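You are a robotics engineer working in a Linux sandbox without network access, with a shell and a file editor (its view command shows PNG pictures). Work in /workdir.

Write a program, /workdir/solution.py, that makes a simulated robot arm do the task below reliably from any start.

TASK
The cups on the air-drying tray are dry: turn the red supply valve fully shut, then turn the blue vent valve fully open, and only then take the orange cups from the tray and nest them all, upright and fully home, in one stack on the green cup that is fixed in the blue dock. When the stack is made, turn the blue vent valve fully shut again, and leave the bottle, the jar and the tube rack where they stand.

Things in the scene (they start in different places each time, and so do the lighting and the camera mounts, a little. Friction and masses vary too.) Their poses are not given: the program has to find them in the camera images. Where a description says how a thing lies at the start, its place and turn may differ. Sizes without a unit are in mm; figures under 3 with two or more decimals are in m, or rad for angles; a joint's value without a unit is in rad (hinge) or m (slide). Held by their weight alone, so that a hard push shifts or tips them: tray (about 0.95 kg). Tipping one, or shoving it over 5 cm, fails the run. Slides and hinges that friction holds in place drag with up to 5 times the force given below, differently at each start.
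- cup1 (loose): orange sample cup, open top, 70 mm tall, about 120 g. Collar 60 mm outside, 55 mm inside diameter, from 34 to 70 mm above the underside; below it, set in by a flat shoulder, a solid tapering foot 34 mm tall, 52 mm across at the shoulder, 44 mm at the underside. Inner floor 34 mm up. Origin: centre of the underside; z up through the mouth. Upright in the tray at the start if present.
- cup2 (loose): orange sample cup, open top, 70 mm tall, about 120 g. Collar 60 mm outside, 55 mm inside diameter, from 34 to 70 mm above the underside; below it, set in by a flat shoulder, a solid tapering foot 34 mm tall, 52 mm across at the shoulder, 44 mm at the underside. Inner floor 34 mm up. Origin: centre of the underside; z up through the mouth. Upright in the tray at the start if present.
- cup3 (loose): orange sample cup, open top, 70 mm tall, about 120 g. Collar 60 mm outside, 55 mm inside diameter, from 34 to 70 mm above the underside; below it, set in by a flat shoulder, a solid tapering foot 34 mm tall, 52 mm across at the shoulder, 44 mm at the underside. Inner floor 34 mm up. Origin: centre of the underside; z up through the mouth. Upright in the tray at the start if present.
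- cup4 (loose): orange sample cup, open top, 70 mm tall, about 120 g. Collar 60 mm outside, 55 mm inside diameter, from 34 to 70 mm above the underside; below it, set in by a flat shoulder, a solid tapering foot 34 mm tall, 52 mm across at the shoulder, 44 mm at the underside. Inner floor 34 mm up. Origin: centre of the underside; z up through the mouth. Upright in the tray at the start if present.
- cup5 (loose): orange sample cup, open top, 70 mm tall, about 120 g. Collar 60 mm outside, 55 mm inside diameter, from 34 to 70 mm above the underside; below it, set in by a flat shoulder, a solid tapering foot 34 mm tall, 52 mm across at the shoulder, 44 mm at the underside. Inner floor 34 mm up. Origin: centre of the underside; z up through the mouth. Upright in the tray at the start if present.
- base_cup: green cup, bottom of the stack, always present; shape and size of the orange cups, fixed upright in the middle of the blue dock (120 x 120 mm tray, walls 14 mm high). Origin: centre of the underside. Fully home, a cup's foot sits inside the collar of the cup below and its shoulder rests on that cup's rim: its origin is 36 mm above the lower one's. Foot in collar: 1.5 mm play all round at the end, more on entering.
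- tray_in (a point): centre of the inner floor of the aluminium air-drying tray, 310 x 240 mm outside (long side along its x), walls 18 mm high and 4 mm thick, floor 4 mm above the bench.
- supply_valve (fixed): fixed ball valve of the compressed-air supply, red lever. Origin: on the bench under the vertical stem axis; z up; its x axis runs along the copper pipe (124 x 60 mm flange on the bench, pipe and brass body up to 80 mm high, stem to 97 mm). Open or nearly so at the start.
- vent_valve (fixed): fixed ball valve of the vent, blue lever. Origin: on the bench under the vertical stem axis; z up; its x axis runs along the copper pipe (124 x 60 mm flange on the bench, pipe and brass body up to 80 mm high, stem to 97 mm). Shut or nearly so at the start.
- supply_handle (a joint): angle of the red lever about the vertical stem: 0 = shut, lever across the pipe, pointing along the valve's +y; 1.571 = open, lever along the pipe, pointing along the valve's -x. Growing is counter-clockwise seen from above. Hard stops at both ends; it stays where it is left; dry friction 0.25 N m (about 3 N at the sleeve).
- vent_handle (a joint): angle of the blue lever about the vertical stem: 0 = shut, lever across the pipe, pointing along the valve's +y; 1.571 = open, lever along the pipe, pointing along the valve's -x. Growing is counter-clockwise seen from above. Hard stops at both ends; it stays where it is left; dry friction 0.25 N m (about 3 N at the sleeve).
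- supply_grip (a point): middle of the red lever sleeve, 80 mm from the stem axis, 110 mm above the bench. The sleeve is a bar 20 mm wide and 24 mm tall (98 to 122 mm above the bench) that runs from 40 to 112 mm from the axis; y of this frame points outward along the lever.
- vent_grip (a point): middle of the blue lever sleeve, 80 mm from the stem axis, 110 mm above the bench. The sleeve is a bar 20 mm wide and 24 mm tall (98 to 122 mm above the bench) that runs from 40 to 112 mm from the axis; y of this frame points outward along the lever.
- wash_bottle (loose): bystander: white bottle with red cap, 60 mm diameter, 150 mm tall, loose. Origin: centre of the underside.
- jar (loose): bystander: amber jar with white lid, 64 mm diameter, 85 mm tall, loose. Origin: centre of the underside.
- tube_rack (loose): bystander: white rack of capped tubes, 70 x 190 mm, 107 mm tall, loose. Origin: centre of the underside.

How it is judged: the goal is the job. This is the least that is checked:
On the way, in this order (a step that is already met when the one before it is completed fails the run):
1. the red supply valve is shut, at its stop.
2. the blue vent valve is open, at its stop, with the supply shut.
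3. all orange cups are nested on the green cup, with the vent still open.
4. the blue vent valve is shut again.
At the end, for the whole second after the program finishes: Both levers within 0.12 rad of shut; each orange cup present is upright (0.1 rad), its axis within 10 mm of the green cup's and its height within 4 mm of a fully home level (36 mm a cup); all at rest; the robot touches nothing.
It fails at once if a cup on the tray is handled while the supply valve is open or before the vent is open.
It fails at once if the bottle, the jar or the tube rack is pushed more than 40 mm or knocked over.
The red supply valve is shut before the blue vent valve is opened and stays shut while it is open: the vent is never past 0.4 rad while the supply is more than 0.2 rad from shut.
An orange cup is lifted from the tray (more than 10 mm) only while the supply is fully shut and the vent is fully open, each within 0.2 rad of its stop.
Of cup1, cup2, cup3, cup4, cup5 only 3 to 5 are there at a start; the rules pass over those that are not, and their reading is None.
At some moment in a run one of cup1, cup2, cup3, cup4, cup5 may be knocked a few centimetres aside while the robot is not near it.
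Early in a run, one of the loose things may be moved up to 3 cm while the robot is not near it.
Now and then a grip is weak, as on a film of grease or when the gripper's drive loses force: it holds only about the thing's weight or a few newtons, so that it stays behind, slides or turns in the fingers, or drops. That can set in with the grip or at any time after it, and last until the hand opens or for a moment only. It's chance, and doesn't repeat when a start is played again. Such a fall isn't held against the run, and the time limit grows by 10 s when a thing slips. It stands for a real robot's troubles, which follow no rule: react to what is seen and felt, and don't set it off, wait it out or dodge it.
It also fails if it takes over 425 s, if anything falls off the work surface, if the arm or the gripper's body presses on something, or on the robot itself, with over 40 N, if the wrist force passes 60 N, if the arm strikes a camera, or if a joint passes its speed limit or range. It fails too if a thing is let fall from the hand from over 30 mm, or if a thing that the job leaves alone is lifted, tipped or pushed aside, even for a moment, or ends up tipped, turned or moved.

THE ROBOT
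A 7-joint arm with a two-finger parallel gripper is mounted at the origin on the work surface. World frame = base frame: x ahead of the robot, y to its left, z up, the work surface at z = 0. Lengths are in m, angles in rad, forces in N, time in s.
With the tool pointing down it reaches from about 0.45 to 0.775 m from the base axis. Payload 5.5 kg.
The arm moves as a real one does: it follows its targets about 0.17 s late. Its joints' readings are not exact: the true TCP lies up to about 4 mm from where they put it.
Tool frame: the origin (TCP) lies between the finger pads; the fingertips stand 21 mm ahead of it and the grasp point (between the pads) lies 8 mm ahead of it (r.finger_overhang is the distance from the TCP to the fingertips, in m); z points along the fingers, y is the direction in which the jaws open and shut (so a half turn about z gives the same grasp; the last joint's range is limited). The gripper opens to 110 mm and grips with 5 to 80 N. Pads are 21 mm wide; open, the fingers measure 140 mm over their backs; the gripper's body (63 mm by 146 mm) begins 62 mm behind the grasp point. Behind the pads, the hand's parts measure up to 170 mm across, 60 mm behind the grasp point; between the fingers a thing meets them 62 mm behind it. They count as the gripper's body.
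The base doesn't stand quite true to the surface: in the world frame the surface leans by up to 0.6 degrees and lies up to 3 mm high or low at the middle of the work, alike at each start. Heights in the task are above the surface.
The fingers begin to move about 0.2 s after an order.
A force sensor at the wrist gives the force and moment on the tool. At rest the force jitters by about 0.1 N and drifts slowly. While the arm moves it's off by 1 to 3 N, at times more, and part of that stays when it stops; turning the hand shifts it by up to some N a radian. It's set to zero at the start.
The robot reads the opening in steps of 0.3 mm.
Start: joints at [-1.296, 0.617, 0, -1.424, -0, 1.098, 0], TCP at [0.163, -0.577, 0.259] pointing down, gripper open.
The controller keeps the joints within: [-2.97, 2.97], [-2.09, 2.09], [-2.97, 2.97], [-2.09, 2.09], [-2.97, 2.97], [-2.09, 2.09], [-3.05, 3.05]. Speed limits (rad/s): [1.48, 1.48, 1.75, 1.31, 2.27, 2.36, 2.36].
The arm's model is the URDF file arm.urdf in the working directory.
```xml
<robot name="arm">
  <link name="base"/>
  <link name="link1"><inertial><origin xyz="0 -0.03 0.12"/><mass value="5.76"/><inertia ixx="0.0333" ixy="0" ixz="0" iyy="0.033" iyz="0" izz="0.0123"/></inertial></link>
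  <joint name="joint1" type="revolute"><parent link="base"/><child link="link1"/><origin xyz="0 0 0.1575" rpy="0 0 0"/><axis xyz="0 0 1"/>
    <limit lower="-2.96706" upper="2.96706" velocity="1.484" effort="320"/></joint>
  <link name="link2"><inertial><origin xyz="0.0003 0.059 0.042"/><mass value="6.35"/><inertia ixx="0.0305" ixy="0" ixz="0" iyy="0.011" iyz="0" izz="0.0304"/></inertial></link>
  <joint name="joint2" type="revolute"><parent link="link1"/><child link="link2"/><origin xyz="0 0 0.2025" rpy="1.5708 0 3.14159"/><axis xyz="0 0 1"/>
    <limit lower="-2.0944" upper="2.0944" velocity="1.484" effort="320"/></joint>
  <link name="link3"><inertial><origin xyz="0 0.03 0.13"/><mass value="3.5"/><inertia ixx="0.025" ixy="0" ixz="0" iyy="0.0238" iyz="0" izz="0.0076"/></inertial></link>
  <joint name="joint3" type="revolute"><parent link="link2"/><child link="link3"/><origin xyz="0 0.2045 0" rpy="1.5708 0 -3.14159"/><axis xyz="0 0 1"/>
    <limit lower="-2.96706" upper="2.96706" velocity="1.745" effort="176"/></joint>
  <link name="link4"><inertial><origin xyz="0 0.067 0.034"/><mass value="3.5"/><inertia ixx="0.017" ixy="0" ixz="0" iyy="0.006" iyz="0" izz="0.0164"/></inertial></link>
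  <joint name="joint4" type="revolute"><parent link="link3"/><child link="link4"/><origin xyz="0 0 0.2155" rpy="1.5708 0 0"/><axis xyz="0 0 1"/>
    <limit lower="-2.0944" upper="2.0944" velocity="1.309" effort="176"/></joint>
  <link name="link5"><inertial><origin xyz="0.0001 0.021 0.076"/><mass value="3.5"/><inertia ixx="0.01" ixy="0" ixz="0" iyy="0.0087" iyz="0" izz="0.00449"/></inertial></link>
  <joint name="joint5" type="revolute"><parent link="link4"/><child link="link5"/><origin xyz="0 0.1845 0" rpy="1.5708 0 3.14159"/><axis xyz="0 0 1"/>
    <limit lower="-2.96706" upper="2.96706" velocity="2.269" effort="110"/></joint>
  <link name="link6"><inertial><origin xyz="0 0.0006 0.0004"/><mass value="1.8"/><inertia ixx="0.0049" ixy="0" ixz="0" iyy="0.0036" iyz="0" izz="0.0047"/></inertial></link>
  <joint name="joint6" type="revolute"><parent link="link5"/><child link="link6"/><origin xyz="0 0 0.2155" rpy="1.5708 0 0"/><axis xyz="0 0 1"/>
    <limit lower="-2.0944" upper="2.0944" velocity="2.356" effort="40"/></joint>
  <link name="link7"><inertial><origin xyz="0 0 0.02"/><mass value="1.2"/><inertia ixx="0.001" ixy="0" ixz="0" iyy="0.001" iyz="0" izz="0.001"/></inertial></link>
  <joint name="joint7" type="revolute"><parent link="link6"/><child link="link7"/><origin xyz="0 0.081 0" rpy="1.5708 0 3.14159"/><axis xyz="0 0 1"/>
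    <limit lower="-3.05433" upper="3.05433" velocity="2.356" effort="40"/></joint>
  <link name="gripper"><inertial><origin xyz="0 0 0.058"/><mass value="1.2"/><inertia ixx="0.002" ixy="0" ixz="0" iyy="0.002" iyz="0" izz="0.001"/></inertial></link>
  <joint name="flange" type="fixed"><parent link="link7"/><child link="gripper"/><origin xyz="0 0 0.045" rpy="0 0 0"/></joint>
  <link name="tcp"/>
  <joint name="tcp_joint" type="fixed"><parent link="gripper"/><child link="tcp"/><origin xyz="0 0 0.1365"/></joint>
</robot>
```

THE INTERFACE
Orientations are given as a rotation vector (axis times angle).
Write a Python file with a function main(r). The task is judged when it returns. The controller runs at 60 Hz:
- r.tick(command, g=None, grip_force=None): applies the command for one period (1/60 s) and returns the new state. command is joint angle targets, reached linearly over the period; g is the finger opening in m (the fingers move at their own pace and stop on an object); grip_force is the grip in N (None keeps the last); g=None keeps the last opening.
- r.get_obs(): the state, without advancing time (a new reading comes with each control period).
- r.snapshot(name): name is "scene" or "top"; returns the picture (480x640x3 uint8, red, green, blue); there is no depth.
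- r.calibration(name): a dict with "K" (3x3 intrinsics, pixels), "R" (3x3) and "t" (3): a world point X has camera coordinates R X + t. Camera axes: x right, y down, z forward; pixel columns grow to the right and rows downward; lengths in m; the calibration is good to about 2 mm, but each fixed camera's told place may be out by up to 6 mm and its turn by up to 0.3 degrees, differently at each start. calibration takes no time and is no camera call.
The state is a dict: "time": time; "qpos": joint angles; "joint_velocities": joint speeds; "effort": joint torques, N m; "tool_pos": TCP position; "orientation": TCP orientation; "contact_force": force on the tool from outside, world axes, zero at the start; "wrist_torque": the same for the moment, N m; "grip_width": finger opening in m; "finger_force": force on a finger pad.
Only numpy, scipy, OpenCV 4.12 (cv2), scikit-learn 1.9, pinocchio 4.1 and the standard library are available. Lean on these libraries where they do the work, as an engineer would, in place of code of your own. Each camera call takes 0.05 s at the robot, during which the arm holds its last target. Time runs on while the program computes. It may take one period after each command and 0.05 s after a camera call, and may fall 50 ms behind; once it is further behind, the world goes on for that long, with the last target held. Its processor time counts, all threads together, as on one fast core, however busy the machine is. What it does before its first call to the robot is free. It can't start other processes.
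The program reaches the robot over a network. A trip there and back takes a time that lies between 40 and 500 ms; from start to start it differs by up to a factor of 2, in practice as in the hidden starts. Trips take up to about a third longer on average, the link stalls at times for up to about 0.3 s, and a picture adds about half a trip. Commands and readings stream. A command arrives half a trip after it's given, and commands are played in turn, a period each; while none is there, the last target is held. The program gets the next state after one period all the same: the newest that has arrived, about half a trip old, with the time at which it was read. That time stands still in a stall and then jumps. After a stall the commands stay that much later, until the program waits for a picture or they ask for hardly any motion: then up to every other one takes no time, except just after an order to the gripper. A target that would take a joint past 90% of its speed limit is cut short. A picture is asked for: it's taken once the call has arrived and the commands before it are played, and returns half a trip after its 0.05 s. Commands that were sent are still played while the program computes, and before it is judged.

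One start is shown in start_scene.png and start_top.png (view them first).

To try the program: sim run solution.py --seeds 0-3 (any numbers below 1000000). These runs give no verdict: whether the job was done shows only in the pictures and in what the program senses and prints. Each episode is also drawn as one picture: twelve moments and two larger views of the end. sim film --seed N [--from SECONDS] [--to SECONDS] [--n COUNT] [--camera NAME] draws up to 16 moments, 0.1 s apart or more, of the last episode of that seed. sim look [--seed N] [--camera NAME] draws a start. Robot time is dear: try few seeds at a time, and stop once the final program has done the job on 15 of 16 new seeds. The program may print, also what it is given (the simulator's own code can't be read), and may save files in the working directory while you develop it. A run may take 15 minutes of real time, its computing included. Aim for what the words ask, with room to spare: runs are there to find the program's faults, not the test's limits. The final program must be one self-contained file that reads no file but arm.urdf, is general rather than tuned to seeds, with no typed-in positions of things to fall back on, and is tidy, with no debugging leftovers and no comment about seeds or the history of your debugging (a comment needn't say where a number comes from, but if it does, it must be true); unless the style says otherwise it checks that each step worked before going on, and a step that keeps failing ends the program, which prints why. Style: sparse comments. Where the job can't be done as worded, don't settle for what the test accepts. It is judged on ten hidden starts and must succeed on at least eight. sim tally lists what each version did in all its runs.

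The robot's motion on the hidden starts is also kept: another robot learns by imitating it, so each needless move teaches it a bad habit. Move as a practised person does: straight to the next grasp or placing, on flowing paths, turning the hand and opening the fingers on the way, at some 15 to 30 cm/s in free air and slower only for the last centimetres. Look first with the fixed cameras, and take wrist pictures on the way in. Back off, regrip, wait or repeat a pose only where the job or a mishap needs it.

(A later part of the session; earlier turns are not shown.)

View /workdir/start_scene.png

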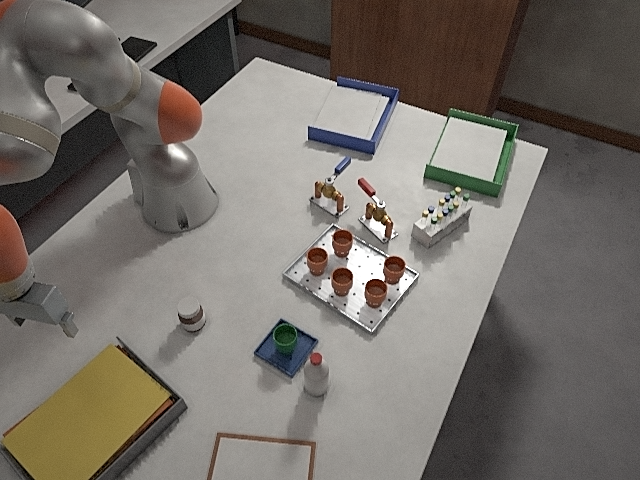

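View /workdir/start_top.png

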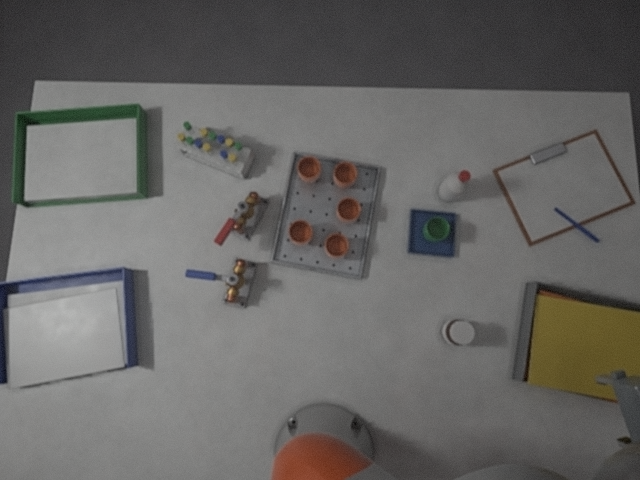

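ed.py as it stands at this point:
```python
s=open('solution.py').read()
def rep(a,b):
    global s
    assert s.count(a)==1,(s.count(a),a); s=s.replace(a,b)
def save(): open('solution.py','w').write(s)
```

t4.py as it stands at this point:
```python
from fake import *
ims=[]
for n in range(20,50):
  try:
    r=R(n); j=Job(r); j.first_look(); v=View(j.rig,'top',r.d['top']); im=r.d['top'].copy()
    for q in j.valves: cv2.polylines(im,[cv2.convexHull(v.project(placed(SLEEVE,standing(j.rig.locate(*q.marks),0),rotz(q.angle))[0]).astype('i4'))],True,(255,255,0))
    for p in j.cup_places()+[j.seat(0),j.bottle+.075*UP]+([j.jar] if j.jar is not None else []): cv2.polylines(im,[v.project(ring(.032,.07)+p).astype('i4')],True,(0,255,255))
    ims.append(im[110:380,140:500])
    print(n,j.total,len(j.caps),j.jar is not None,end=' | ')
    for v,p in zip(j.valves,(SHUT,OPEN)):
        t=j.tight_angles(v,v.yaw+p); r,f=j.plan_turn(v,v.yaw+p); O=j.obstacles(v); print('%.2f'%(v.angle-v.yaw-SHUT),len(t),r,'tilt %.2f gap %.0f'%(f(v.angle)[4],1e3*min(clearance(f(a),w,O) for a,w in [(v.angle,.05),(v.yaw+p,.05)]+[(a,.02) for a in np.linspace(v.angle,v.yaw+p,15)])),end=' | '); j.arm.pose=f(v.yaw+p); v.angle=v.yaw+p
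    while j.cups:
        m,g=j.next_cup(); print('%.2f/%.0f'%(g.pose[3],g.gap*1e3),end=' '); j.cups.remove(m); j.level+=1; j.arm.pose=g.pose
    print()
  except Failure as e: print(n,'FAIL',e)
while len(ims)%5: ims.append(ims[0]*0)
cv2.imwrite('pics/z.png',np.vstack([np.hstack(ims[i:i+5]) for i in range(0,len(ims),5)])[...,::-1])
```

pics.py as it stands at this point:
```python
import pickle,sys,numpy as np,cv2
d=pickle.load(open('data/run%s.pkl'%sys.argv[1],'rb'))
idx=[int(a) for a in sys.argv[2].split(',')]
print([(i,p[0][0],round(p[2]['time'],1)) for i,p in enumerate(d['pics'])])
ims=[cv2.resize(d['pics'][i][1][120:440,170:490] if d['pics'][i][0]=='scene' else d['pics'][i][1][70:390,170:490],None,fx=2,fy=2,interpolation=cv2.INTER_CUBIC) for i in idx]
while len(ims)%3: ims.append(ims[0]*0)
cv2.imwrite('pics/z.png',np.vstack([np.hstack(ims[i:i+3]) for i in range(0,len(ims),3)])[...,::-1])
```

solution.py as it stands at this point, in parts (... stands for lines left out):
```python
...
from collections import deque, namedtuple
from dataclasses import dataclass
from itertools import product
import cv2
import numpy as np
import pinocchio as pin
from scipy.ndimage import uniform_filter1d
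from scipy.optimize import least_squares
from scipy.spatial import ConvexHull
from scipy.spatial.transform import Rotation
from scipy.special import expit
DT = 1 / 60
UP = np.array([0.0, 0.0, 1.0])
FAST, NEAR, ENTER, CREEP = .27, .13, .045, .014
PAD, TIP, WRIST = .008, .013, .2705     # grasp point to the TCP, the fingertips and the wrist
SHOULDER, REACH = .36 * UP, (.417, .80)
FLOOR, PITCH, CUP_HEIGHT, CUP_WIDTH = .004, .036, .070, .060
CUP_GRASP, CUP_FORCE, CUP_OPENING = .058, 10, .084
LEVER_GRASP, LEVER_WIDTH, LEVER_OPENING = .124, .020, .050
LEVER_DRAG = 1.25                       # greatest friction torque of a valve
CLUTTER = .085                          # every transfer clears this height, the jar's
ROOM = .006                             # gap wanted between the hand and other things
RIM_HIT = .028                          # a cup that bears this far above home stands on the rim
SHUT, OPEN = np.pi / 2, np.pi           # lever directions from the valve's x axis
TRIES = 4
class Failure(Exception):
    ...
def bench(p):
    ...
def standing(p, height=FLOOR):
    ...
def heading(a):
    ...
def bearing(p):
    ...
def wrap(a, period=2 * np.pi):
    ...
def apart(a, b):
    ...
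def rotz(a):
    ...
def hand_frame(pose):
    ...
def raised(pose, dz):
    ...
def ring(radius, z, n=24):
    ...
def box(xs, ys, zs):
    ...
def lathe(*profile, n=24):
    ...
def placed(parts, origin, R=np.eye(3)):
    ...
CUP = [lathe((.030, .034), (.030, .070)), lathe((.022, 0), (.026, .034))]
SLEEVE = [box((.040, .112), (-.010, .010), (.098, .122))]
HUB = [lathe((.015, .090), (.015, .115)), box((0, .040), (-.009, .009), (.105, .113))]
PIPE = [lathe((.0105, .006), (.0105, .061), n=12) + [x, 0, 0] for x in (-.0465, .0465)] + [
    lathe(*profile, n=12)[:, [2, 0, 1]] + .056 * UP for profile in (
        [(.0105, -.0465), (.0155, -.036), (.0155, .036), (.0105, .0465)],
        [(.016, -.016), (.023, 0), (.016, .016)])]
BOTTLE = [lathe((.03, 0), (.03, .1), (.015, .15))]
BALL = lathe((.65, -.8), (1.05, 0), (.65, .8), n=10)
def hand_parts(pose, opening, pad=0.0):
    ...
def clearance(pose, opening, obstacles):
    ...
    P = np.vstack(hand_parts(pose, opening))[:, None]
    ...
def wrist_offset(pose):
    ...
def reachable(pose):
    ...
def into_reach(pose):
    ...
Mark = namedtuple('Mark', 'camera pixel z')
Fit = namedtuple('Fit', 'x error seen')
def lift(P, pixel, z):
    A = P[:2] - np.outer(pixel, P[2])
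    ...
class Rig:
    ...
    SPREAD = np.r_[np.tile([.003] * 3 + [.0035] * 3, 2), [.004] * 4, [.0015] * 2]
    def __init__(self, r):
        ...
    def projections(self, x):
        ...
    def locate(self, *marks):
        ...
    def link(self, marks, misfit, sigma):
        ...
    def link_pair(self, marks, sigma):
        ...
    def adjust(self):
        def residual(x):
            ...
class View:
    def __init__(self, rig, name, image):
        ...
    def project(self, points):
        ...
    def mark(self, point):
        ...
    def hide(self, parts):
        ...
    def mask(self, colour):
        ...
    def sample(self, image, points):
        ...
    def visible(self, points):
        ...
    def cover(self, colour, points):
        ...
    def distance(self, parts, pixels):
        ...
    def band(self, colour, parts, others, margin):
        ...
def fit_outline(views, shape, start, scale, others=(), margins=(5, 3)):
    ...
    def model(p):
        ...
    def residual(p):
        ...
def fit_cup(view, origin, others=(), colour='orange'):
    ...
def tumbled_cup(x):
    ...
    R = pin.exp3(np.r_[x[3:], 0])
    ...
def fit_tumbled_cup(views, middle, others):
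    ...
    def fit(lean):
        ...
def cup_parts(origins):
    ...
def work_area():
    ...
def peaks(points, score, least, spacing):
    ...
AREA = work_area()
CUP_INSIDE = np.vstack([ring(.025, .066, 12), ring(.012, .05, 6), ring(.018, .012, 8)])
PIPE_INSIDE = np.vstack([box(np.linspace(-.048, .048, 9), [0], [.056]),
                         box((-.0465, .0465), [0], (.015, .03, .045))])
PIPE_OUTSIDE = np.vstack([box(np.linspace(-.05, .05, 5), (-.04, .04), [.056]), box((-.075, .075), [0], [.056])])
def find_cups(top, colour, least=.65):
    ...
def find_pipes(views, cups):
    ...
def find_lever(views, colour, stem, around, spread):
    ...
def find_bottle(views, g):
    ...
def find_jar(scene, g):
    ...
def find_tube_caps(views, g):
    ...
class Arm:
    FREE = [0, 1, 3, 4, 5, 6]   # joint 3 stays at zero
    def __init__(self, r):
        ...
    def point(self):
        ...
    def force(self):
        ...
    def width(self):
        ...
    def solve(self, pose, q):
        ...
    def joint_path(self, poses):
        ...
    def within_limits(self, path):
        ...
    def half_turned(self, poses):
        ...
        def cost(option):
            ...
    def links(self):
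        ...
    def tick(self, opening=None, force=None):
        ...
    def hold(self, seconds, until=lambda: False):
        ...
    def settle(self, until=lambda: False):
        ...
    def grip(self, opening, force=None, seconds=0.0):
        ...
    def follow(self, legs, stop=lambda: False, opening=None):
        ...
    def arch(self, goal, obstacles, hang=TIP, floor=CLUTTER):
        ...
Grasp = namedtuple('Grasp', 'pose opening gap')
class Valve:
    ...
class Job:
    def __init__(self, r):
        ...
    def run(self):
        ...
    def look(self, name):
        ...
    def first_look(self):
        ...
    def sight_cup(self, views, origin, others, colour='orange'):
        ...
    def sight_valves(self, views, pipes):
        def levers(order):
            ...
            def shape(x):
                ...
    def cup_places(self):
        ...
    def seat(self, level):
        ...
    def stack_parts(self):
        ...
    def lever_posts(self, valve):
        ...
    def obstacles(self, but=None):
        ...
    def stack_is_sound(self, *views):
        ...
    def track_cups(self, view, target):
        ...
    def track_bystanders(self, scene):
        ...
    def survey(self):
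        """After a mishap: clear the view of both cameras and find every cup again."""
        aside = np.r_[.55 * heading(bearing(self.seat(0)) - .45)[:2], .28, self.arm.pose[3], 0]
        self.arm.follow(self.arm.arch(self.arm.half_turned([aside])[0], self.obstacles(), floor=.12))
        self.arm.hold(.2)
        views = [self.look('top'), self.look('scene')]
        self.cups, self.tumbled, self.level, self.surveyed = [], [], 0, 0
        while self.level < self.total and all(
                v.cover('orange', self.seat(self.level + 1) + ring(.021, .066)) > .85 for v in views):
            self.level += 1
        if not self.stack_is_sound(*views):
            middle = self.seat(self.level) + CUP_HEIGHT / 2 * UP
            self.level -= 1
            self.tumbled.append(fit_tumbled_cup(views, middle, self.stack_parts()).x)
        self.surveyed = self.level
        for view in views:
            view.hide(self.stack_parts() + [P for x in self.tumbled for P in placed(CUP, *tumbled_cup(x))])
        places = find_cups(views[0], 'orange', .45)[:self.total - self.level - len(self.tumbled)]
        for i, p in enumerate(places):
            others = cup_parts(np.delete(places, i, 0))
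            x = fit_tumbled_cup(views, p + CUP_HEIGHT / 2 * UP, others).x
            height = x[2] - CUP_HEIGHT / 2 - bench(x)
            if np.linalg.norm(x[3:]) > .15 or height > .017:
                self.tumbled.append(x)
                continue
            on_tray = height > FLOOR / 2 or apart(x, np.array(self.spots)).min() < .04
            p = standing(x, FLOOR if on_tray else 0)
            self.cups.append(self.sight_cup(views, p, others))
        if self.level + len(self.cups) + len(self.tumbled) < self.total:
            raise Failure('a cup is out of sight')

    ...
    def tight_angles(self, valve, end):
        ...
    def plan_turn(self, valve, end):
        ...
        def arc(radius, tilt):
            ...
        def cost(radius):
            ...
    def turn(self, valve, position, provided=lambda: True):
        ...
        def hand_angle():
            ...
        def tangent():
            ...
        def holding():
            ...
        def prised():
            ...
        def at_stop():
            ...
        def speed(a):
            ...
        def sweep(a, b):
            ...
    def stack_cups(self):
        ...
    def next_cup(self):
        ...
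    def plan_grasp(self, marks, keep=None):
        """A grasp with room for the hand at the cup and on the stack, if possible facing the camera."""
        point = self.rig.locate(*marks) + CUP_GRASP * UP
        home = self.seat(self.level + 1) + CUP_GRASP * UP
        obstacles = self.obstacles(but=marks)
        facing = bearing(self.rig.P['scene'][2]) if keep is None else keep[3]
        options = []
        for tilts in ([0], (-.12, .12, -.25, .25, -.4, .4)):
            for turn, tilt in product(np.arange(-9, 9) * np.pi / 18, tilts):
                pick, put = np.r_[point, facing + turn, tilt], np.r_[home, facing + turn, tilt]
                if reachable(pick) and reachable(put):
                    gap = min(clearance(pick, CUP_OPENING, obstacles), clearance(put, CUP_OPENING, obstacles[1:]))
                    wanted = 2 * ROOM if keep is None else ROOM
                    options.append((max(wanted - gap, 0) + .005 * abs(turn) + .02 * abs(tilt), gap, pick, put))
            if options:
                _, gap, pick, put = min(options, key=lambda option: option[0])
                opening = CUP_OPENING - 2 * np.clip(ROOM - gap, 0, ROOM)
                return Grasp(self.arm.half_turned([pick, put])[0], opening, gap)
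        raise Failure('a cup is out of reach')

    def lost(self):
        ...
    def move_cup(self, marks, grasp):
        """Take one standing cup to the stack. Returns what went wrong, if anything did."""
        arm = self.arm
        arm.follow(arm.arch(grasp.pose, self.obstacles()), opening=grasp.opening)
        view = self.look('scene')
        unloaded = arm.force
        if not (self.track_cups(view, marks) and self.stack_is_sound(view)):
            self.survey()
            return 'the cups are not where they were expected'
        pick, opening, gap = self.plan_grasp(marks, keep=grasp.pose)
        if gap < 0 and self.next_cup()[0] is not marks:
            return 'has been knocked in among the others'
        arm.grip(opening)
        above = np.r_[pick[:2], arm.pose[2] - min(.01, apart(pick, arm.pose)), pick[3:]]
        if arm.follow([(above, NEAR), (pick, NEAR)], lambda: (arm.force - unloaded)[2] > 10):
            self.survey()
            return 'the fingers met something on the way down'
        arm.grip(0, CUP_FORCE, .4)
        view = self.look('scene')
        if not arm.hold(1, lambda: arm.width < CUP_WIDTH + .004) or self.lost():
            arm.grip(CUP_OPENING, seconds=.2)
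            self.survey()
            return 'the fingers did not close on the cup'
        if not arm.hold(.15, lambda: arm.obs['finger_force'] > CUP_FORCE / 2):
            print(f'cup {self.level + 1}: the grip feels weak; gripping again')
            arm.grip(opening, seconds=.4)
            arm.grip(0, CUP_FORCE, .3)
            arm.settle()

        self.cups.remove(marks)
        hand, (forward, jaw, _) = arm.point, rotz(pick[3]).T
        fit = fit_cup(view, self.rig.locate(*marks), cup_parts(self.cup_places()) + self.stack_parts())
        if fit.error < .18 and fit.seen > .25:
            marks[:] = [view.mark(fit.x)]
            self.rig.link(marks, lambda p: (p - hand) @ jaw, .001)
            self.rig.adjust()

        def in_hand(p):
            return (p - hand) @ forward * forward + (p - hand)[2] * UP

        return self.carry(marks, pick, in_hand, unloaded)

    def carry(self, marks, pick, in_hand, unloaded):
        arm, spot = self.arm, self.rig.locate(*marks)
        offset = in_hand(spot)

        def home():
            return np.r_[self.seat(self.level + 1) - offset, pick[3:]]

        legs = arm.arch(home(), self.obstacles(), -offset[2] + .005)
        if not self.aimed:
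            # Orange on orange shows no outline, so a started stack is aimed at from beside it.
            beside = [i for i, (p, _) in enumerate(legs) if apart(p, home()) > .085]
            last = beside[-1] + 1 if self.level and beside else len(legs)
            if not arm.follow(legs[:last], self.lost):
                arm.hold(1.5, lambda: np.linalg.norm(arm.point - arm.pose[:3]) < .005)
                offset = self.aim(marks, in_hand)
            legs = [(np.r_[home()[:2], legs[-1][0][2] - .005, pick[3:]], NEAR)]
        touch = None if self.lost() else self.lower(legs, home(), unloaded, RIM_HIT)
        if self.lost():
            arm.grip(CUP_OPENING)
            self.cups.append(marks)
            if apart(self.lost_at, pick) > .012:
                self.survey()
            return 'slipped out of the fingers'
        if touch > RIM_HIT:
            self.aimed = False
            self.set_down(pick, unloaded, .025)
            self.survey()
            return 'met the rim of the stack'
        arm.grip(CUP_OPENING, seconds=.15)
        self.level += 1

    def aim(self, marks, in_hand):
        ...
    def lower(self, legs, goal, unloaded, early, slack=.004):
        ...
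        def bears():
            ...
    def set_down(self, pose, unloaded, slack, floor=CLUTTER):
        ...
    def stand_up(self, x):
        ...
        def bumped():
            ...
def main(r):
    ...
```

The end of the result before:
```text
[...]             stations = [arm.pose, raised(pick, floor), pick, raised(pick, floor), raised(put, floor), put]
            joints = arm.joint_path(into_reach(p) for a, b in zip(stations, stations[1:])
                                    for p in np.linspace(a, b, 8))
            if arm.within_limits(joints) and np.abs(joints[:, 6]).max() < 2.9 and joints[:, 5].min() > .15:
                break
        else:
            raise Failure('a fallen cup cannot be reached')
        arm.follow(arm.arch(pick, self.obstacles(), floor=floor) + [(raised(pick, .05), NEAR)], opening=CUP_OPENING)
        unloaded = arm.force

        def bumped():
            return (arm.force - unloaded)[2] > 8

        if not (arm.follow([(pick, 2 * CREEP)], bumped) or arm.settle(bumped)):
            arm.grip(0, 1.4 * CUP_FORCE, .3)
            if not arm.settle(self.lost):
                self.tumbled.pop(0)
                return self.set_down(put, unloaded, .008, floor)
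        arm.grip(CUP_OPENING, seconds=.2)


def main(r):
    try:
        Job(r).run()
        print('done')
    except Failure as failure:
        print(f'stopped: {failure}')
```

```bash
cd /workdir; python3 - <<'E'
from ed import *
rep("""            if options:
                _, gap, pick, put = min(options, key=lambda option: option[0])
                opening = CUP_OPENING - 2 * np.clip(ROOM - gap, 0, ROOM)
                return Grasp(self.arm.half_turned([pick, put])[0], opening, gap)
        raise Failure('a cup is out of reach')
""","""            if any(option[1] > ROOM / 2 for option in options):
                break
        if not options:
            raise Failure('a cup is out of reach')
        _, gap, pick, put = min(options, key=lambda option: option[0])
        return Grasp(self.arm.half_turned([pick, put])[0], CUP_OPENING - 2 * np.clip(ROOM - gap, 0, ROOM), gap)
""")
rep("""            return 'has been knocked in among the others'
""","""            return 'has been knocked in among the others'
        if gap < -ROOM:
            raise Failure('there is no room for the hand at any cup')
""")
rep("if self.level + len(self.cups) + len(self.tumbled) < self.total:","if self.level + len(self.cups) < self.total and not self.tumbled:")
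rep("""        arm, spot = self.arm, self.rig.locate(*marks)
        offset = in_hand(spot)
""","""        arm, offset = self.arm, in_hand(self.rig.locate(*marks))
""")
save()
E
OMP_NUM_THREADS=1 python3 t4.py | grep -c '|'; sim run solution.py --seeds 100-115 > final.log 2>&1; grep -v "is nested\|picture:" final.log
```

```text
30
seed 100: ran (90.2 s, 2.11 s of it while the program computed)
  peaks (forces smoothed over 0.04 s; joint_speed as a share of its limit): {'wrist_N': 36.35, 'joint_speed': 0.67}
  printed:
    supply valve at its stop, +0.01 rad from where it was expected
    vent valve at its stop, -0.07 rad from where it was expected
    cup 3: the cups are not where they were expected
    a cup leans by 0.16 rad; standing it up
    vent valve at its stop, +0.01 rad from where it was expected
    done
seed 101: ran (60.24 s, 0.77 s of it while the program computed)
  peaks (forces smoothed over 0.04 s; joint_speed as a share of its limit): {'wrist_N': 32.59, 'joint_speed': 0.68}
  printed:
    supply valve at its stop, -0.01 rad from where it was expected
    vent valve at its stop, +0.00 rad from where it was expected
    vent valve at its stop, -0.00 rad from where it was expected
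    done
seed 102: ran (65.68 s, 0.82 s of it while the program computed)
  peaks (forces smoothed over 0.04 s; joint_speed as a share of its limit): {'wrist_N': 34.53, 'joint_speed': 0.67}
  printed:
    supply valve at its stop, +0.04 rad from where it was expected
    vent valve at its stop, +0.03 rad from where it was expected
    vent valve at its stop, -0.01 rad from where it was expected
    done
seed 103: ran (54.52 s, 0.71 s of it while the program computed)
  peaks (forces smoothed over 0.04 s; joint_speed as a share of its limit): {'wrist_N': 34.49, 'joint_speed': 0.68}
  printed:
    supply valve at its stop, +0.01 rad from where it was expected
    vent valve at its stop, +0.01 rad from where it was expected
    vent valve at its stop, +0.00 rad from where it was expected
    done
seed 104: ran (63.35 s, 1.01 s of it while the program computed)
  peaks (forces smoothed over 0.04 s; joint_speed as a share of its limit): {'wrist_N': 26.0, 'joint_speed': 0.67}
  printed:
    supply valve at its stop, -0.03 rad from where it was expected
    vent valve at its stop, +0.04 rad from where it was expected
    vent valve at its stop, +0.01 rad from where it was expected
    done
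seed 105: ran (66.87 s, 0.64 s of it while the program computed)
  peaks (forces smoothed over 0.04 s; joint_speed as a share of its limit): {'wrist_N': 35.0, 'joint_speed': 0.64}
  printed:
    supply valve at its stop, +0.02 rad from where it was expected
    vent valve at its stop, +0.05 rad from where it was expected
    cup 3: slipped out of the fingers
    vent valve at its stop, +0.03 rad from where it was expected
    done
seed 106: ran (50.83 s, 1.06 s of it while the program computed)
  peaks (forces smoothed over 0.04 s; joint_speed as a share of its limit): {'wrist_N': 35.36, 'joint_speed': 0.67}
  printed:
    supply valve at its stop, +0.00 rad from where it was expected
    vent valve at its stop, -0.02 rad from where it was expected
    vent valve at its stop, +0.02 rad from where it was expected
    done
seed 107: ran (48.08 s, 0.64 s of it while the program computed)
  peaks (forces smoothed over 0.04 s; joint_speed as a share of its limit): {'wrist_N': 35.36, 'joint_speed': 0.68}
  printed:
    supply valve at its stop, -0.03 rad from where it was expected
    vent valve at its stop, -0.03 rad from where it was expected
    vent valve at its stop, +0.03 rad from where it was expected
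    done
seed 108: ran (68.76 s, 0.91 s of it while the program computed)
  peaks (forces smoothed over 0.04 s; joint_speed as a share of its limit): {'wrist_N': 28.16, 'joint_speed': 0.67}
  printed:
    supply valve at its stop, -0.04 rad from where it was expected
    vent valve at its stop, -0.01 rad from where it was expected
    vent valve at its stop, -0.01 rad from where it was expected
    done
seed 109: ran (60.35 s, 0.77 s of it while the program computed)
  peaks (forces smoothed over 0.04 s; joint_speed as a share of its limit): {'wrist_N': 37.53, 'joint_speed': 0.68}
  printed:
    supply valve at its stop, +0.02 rad from where it was expected
    vent valve at its stop, -0.04 rad from where it was expected
    vent valve at its stop, +0.01 rad from where it was expected
    done
seed 110: ran (63.03 s, 0.69 s of it while the program computed)
  peaks (forces smoothed over 0.04 s; joint_speed as a share of its limit): {'wrist_N': 36.38, 'joint_speed': 0.68}
  printed:
    supply valve at its stop, -0.00 rad from where it was expected
    vent valve at its stop, -0.01 rad from where it was expected
    vent valve at its stop, +0.02 rad from where it was expected
    done
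seed 111: ran (60.34 s, 0.82 s of it while the program computed)
  peaks (forces smoothed over 0.04 s; joint_speed as a share of its limit): {'wrist_N': 36.36, 'joint_speed': 0.67}
  printed:
    supply valve at its stop, -0.02 rad from where it was expected
    vent valve at its stop, -0.01 rad from where it was expected
    vent valve at its stop, +0.07 rad from where it was expected
    done
seed 112: ran (57.83 s, 0.59 s of it while the program computed)
  peaks (forces smoothed over 0.04 s; joint_speed as a share of its limit): {'wrist_N': 36.78, 'joint_speed': 0.66}
  printed:
    supply valve at its stop, -0.01 rad from where it was expected
    vent valve at its stop, +0.03 rad from where it was expected
    vent valve at its stop, -0.03 rad from where it was expected
    done
seed 113: ran (63.71 s, 0.7 s of it while the program computed)
  peaks (forces smoothed over 0.04 s; joint_speed as a share of its limit): {'wrist_N': 36.77, 'joint_speed': 0.64}
  printed:
    supply valve at its stop, +0.04 rad from where it was expected
    vent valve at its stop, +0.01 rad from where it was expected
    vent valve at its stop, -0.01 rad from where it was expected
    done
seed 114: ran (50.04 s, 0.95 s of it while the program computed)
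  peaks (forces smoothed over 0.04 s; joint_speed as a share of its limit): {'wrist_N': 36.69, 'joint_speed': 0.68}
  printed:
    supply valve at its stop, +0.03 rad from where it was expected
    vent valve at its stop, +0.01 rad from where it was expected
    vent valve at its stop, +0.00 rad from where it was expected
    done
seed 115: ran (54.9 s, 0.96 s of it while the program computed)
  peaks (forces smoothed over 0.04 s; joint_speed as a share of its limit): {'wrist_N': 38.02, 'joint_speed': 0.67}
  printed:
    supply valve at its stop, +0.04 rad from where it was expected
    vent valve at its stop, -0.04 rad from where it was expected
    vent valve at its stop, +0.01 rad from where it was expected
    done
16 run
```

```bash
cd /workdir; python3 - <<'E'
import re,cv2,numpy as np
fs=re.findall(r'picture: (\S+)',open('final.log').read())
ims=[]
for f in fs:
    im=cv2.imread(f); e=im[675:,600:][110:430,120:500]
    e=cv2.resize(e,None,fx=1.25,fy=1.25,interpolation=cv2.INTER_CUBIC); cv2.putText(e,f[-7:-4],(5,390),0,.8,(0,255,255),2); ims.append(e)
cv2.imwrite('pics/z.png',np.vstack([np.hstack(ims[i:i+4]) for i in range(0,16,4)]))
ims=[]
for f in fs:
    im=cv2.imread(f); a=im[:225,:300][55:215,60:250]; b=im[450:675,900:][55:215,60:250]
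    ims.append(cv2.resize(np.hstack([a,cv2.absdiff(a,b)*3]),None,fx=1.25,fy=1.25))
cv2.imwrite('pics/z2.png',np.vstack([np.hstack(ims[i:i+4]) for i in range(0,16,4)]))
E
sim film --seed 100 --from 28 --to 58 --n 16 --camera scene
```

View /workdir/pics/z.png

View /workdir/pics/z2.png

```text
picture: /workdir/pics/part_1_100.png
```

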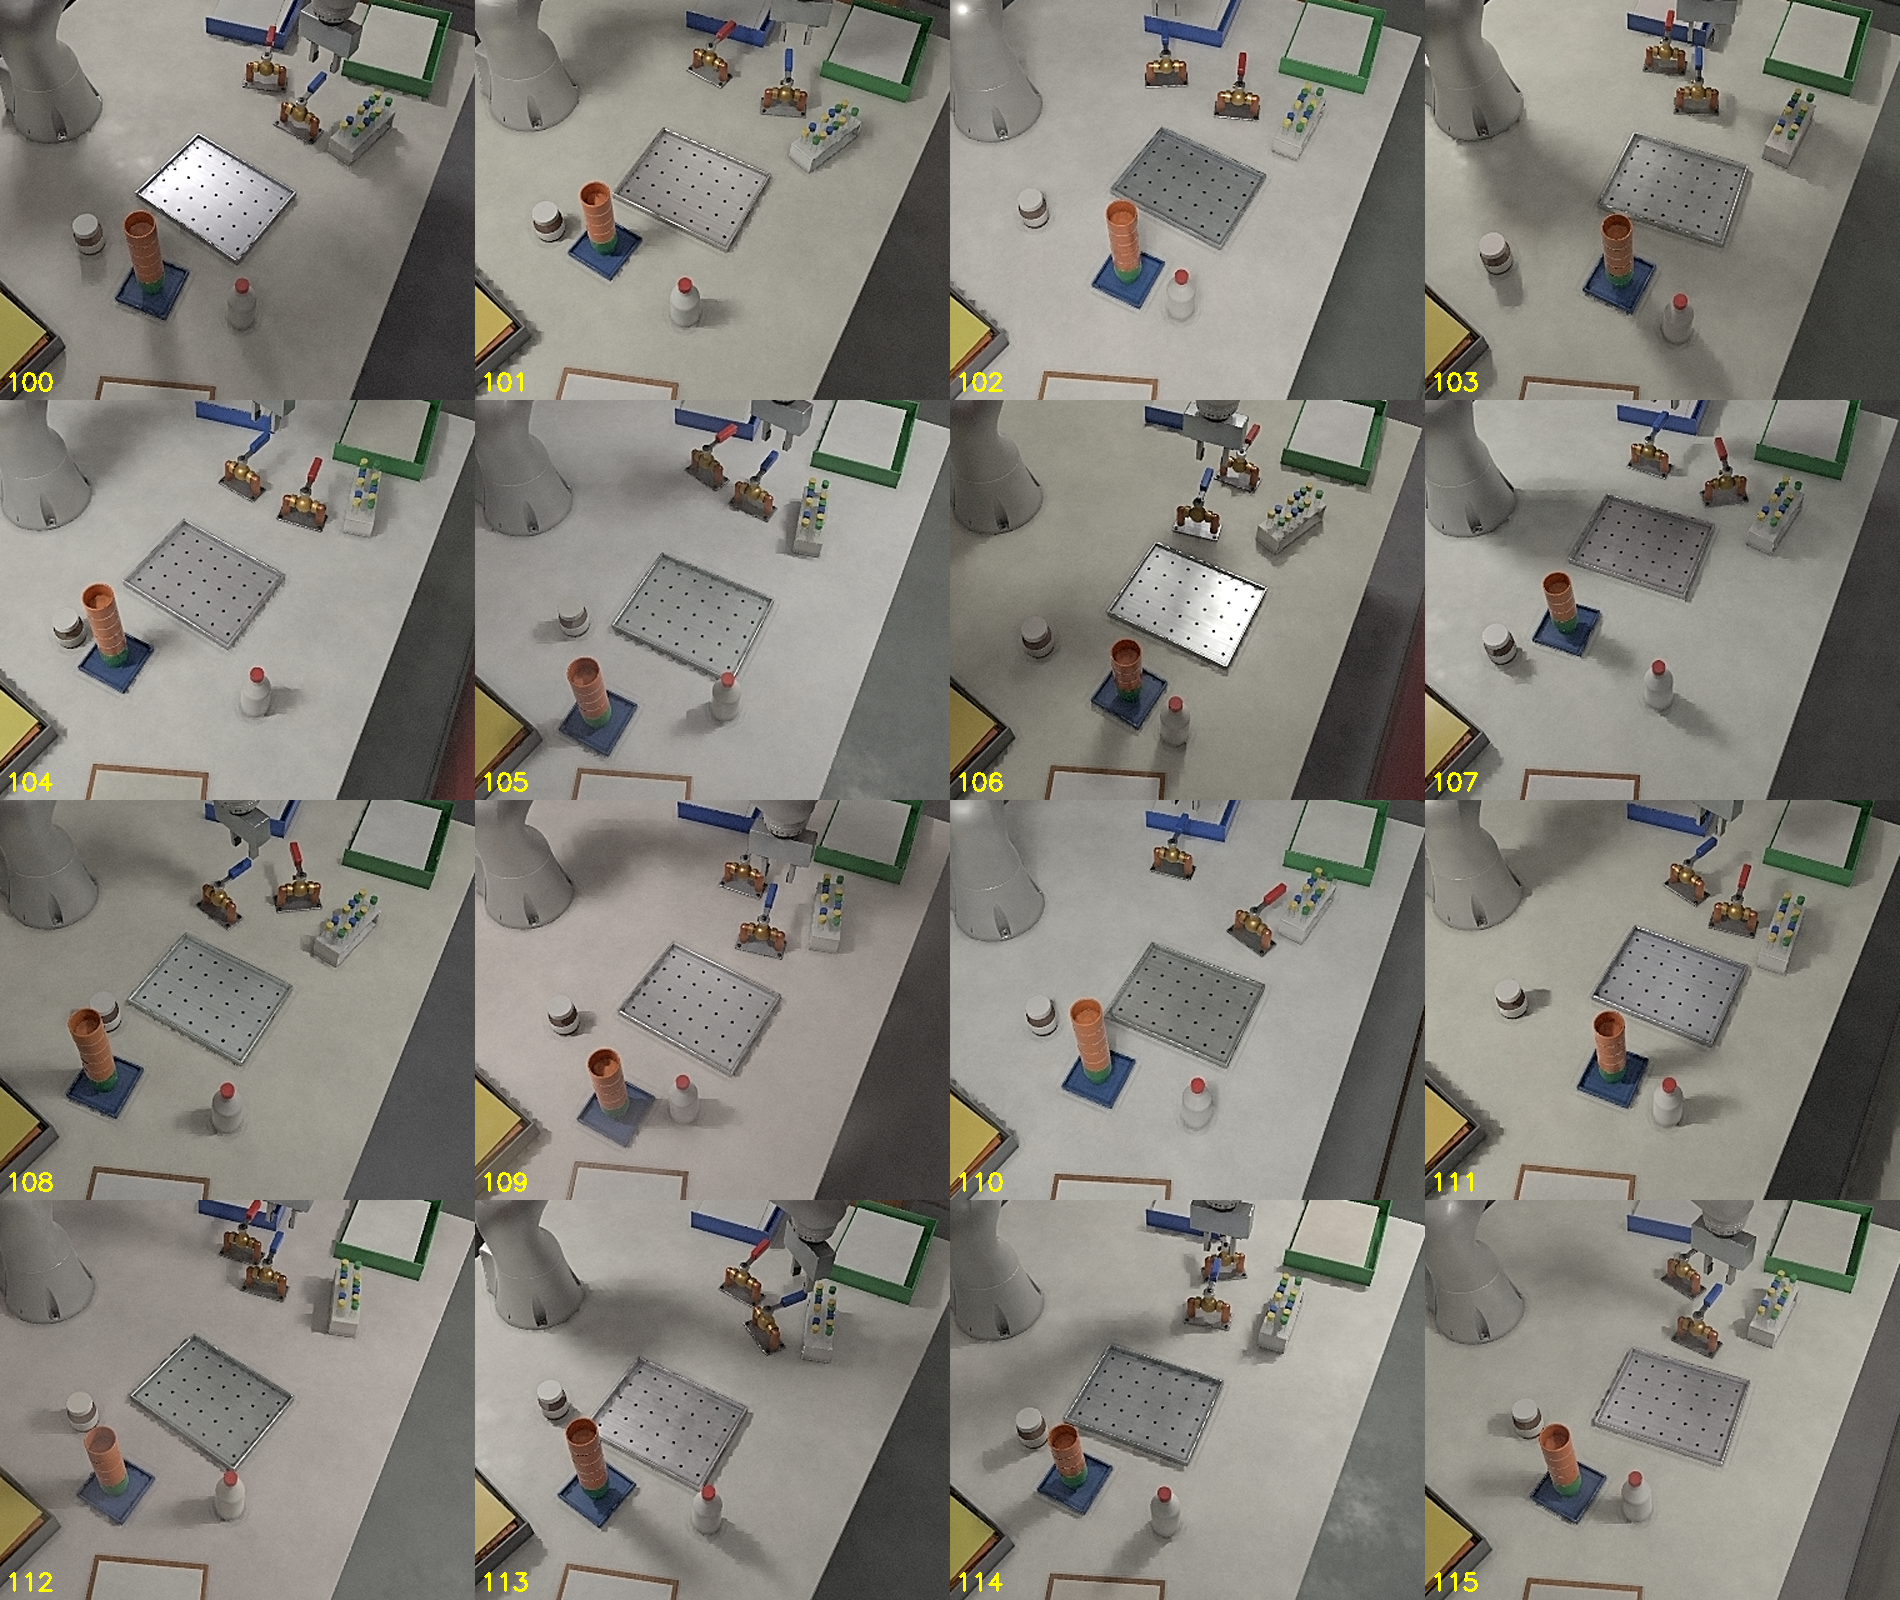

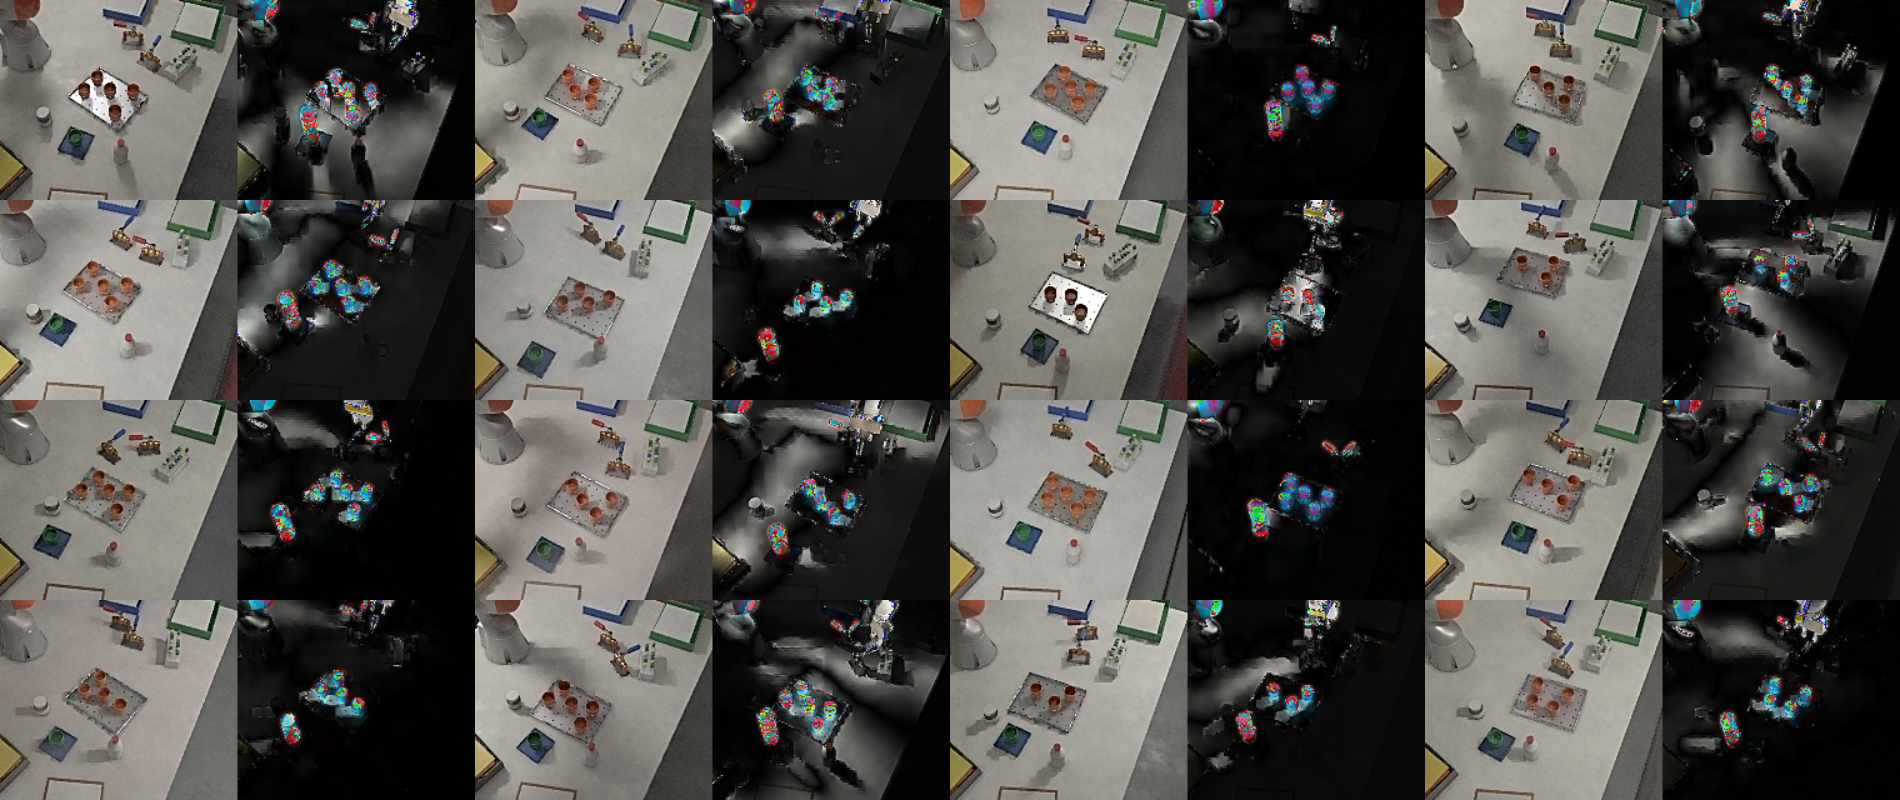

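View /workdir/pics/part_1_100.png

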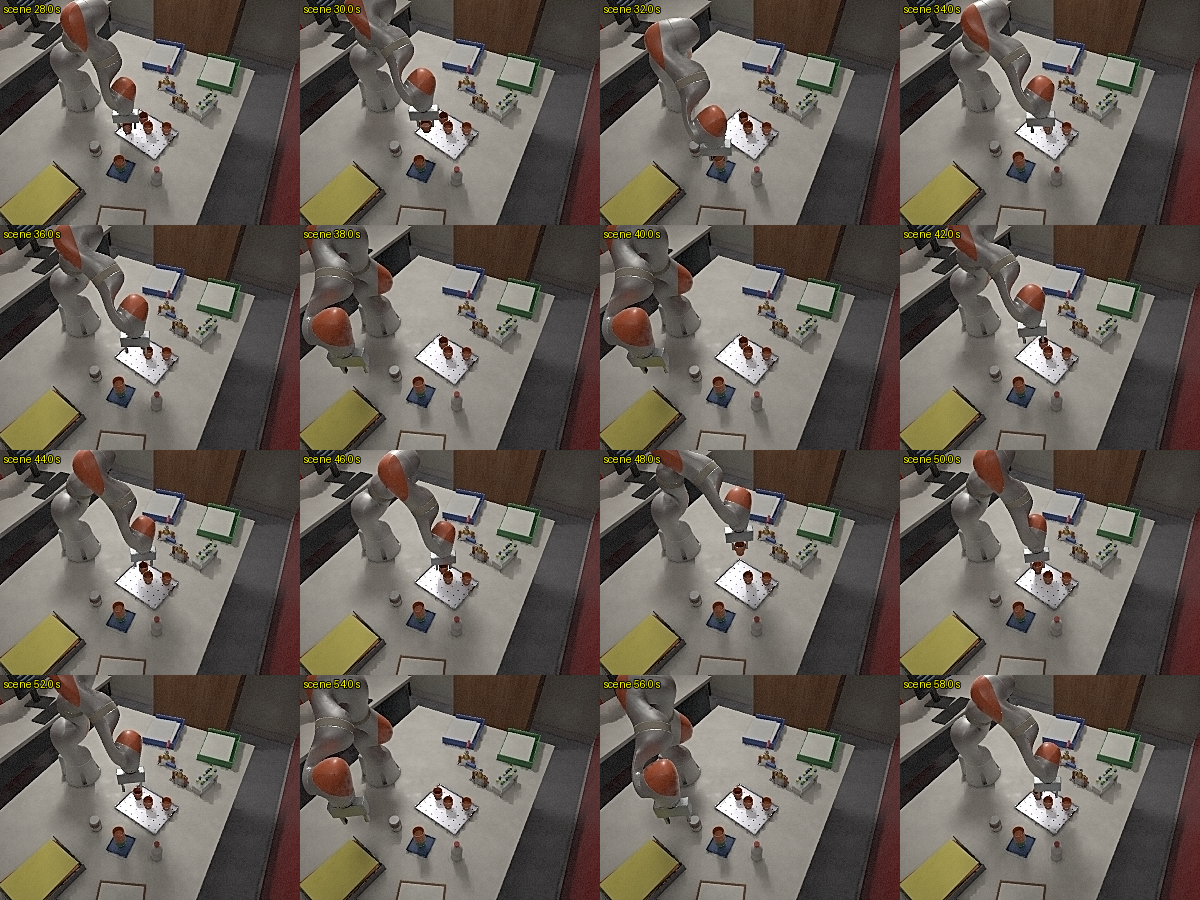

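```bash
cd /workdir; sim run solution.py --seeds 3; sim tally | tail -30; grep -n "#" solution.py; grep -n "open(\|pickle" solution.py
```

```text
seed 3: ran (9.83 s, 0.53 s of it while the program computed)
  peaks (forces smoothed over 0.04 s; joint_speed as a share of its limit): {'wrist_N': 28.23, 'joint_speed': 0.67}
  printed:
    supply valve at its stop, -0.01 rad from where it was expected
    stopped: the vent lever cannot reach its stop: the supply lever is in its way
seed 3 drawn, picture: /workdir/pics/film_89_3.png
1 run
version 1, cap.py: 2 runs, on seeds 0-1; peak wrist force 0 N, highest fall 0 mm, largest shift of a thing to be left alone 0 mm
version 2, cap.py: 50 runs, on seeds 0-49; peak wrist force 0 N, highest fall 0 mm, largest shift of a thing to be left alone 0 mm
version 3, dev.py: 1 runs, on seeds 3; peak wrist force 59 N, highest fall 0 mm, largest shift of a thing to be left alone 0 mm
version 4, dev.py: 2 runs, on seeds 0-1; peak wrist force 37 N, highest fall 0 mm, largest shift of a thing to be left alone 0 mm
version 5, dev.py: 2 runs, on seeds 0-1; peak wrist force 38 N, highest fall 0 mm, largest shift of a thing to be left alone 0 mm
version 6, dev.py: 1 runs, on seeds 3; peak wrist force 60 N, highest fall 0 mm, largest shift of a thing to be left alone 0 mm
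version 7, dev.py: 2 runs, on seeds 4-5; peak wrist force 43 N, highest fall 100 mm, largest shift of a thing to be left alone 0 mm
version 8, dev.py: 8 runs, on seeds 6-13; peak wrist force 49 N, highest fall 0 mm, largest shift of a thing to be left alone 0 mm
version 9, dev.py: 1 runs, on seeds 17; peak wrist force 32 N, highest fall 0 mm, largest shift of a thing to be left alone 0 mm
version 10, dev.py: 3 runs, on seeds 14-16; peak wrist force 37 N, highest fall 0 mm, largest shift of a thing to be left alone 0 mm
version 11, solution.py as it stands: 17 runs, on seeds 3,100-115; peak wrist force 38 N, highest fall 0 mm, largest shift of a thing to be left alone 0 mm
18:PAD, TIP, WRIST = .008, .013, .2705     # grasp point to the TCP, the fingertips and the wrist
23:LEVER_DRAG = 1.25                       # greatest friction torque of a valve
24:CLUTTER = .085                          # every transfer clears this height, the jar's
25:ROOM = .006                             # gap wanted between the hand and other things
26:RIM_HIT = .028                          # a cup that bears this far above home stands on the rim
27:SHUT, OPEN = np.pi / 2, np.pi           # lever directions from the valve's x axis
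35:# Geometry. A pose is x, y, z of the grasp point, yaw, and tilt about the jaw axis.
131:# Vision
144:    # Turn and shift of each camera, then a planar affine map for the arm's own error.
381:# Motion
384:    FREE = [0, 1, 3, 4, 5, 6]   # joint 3 stays at zero
514:# The job
547:    # Seeing
709:    # Valves
821:    # Cups
931:            # Orange on orange shows no outline, so a started stack is aimed at from beside it.
```

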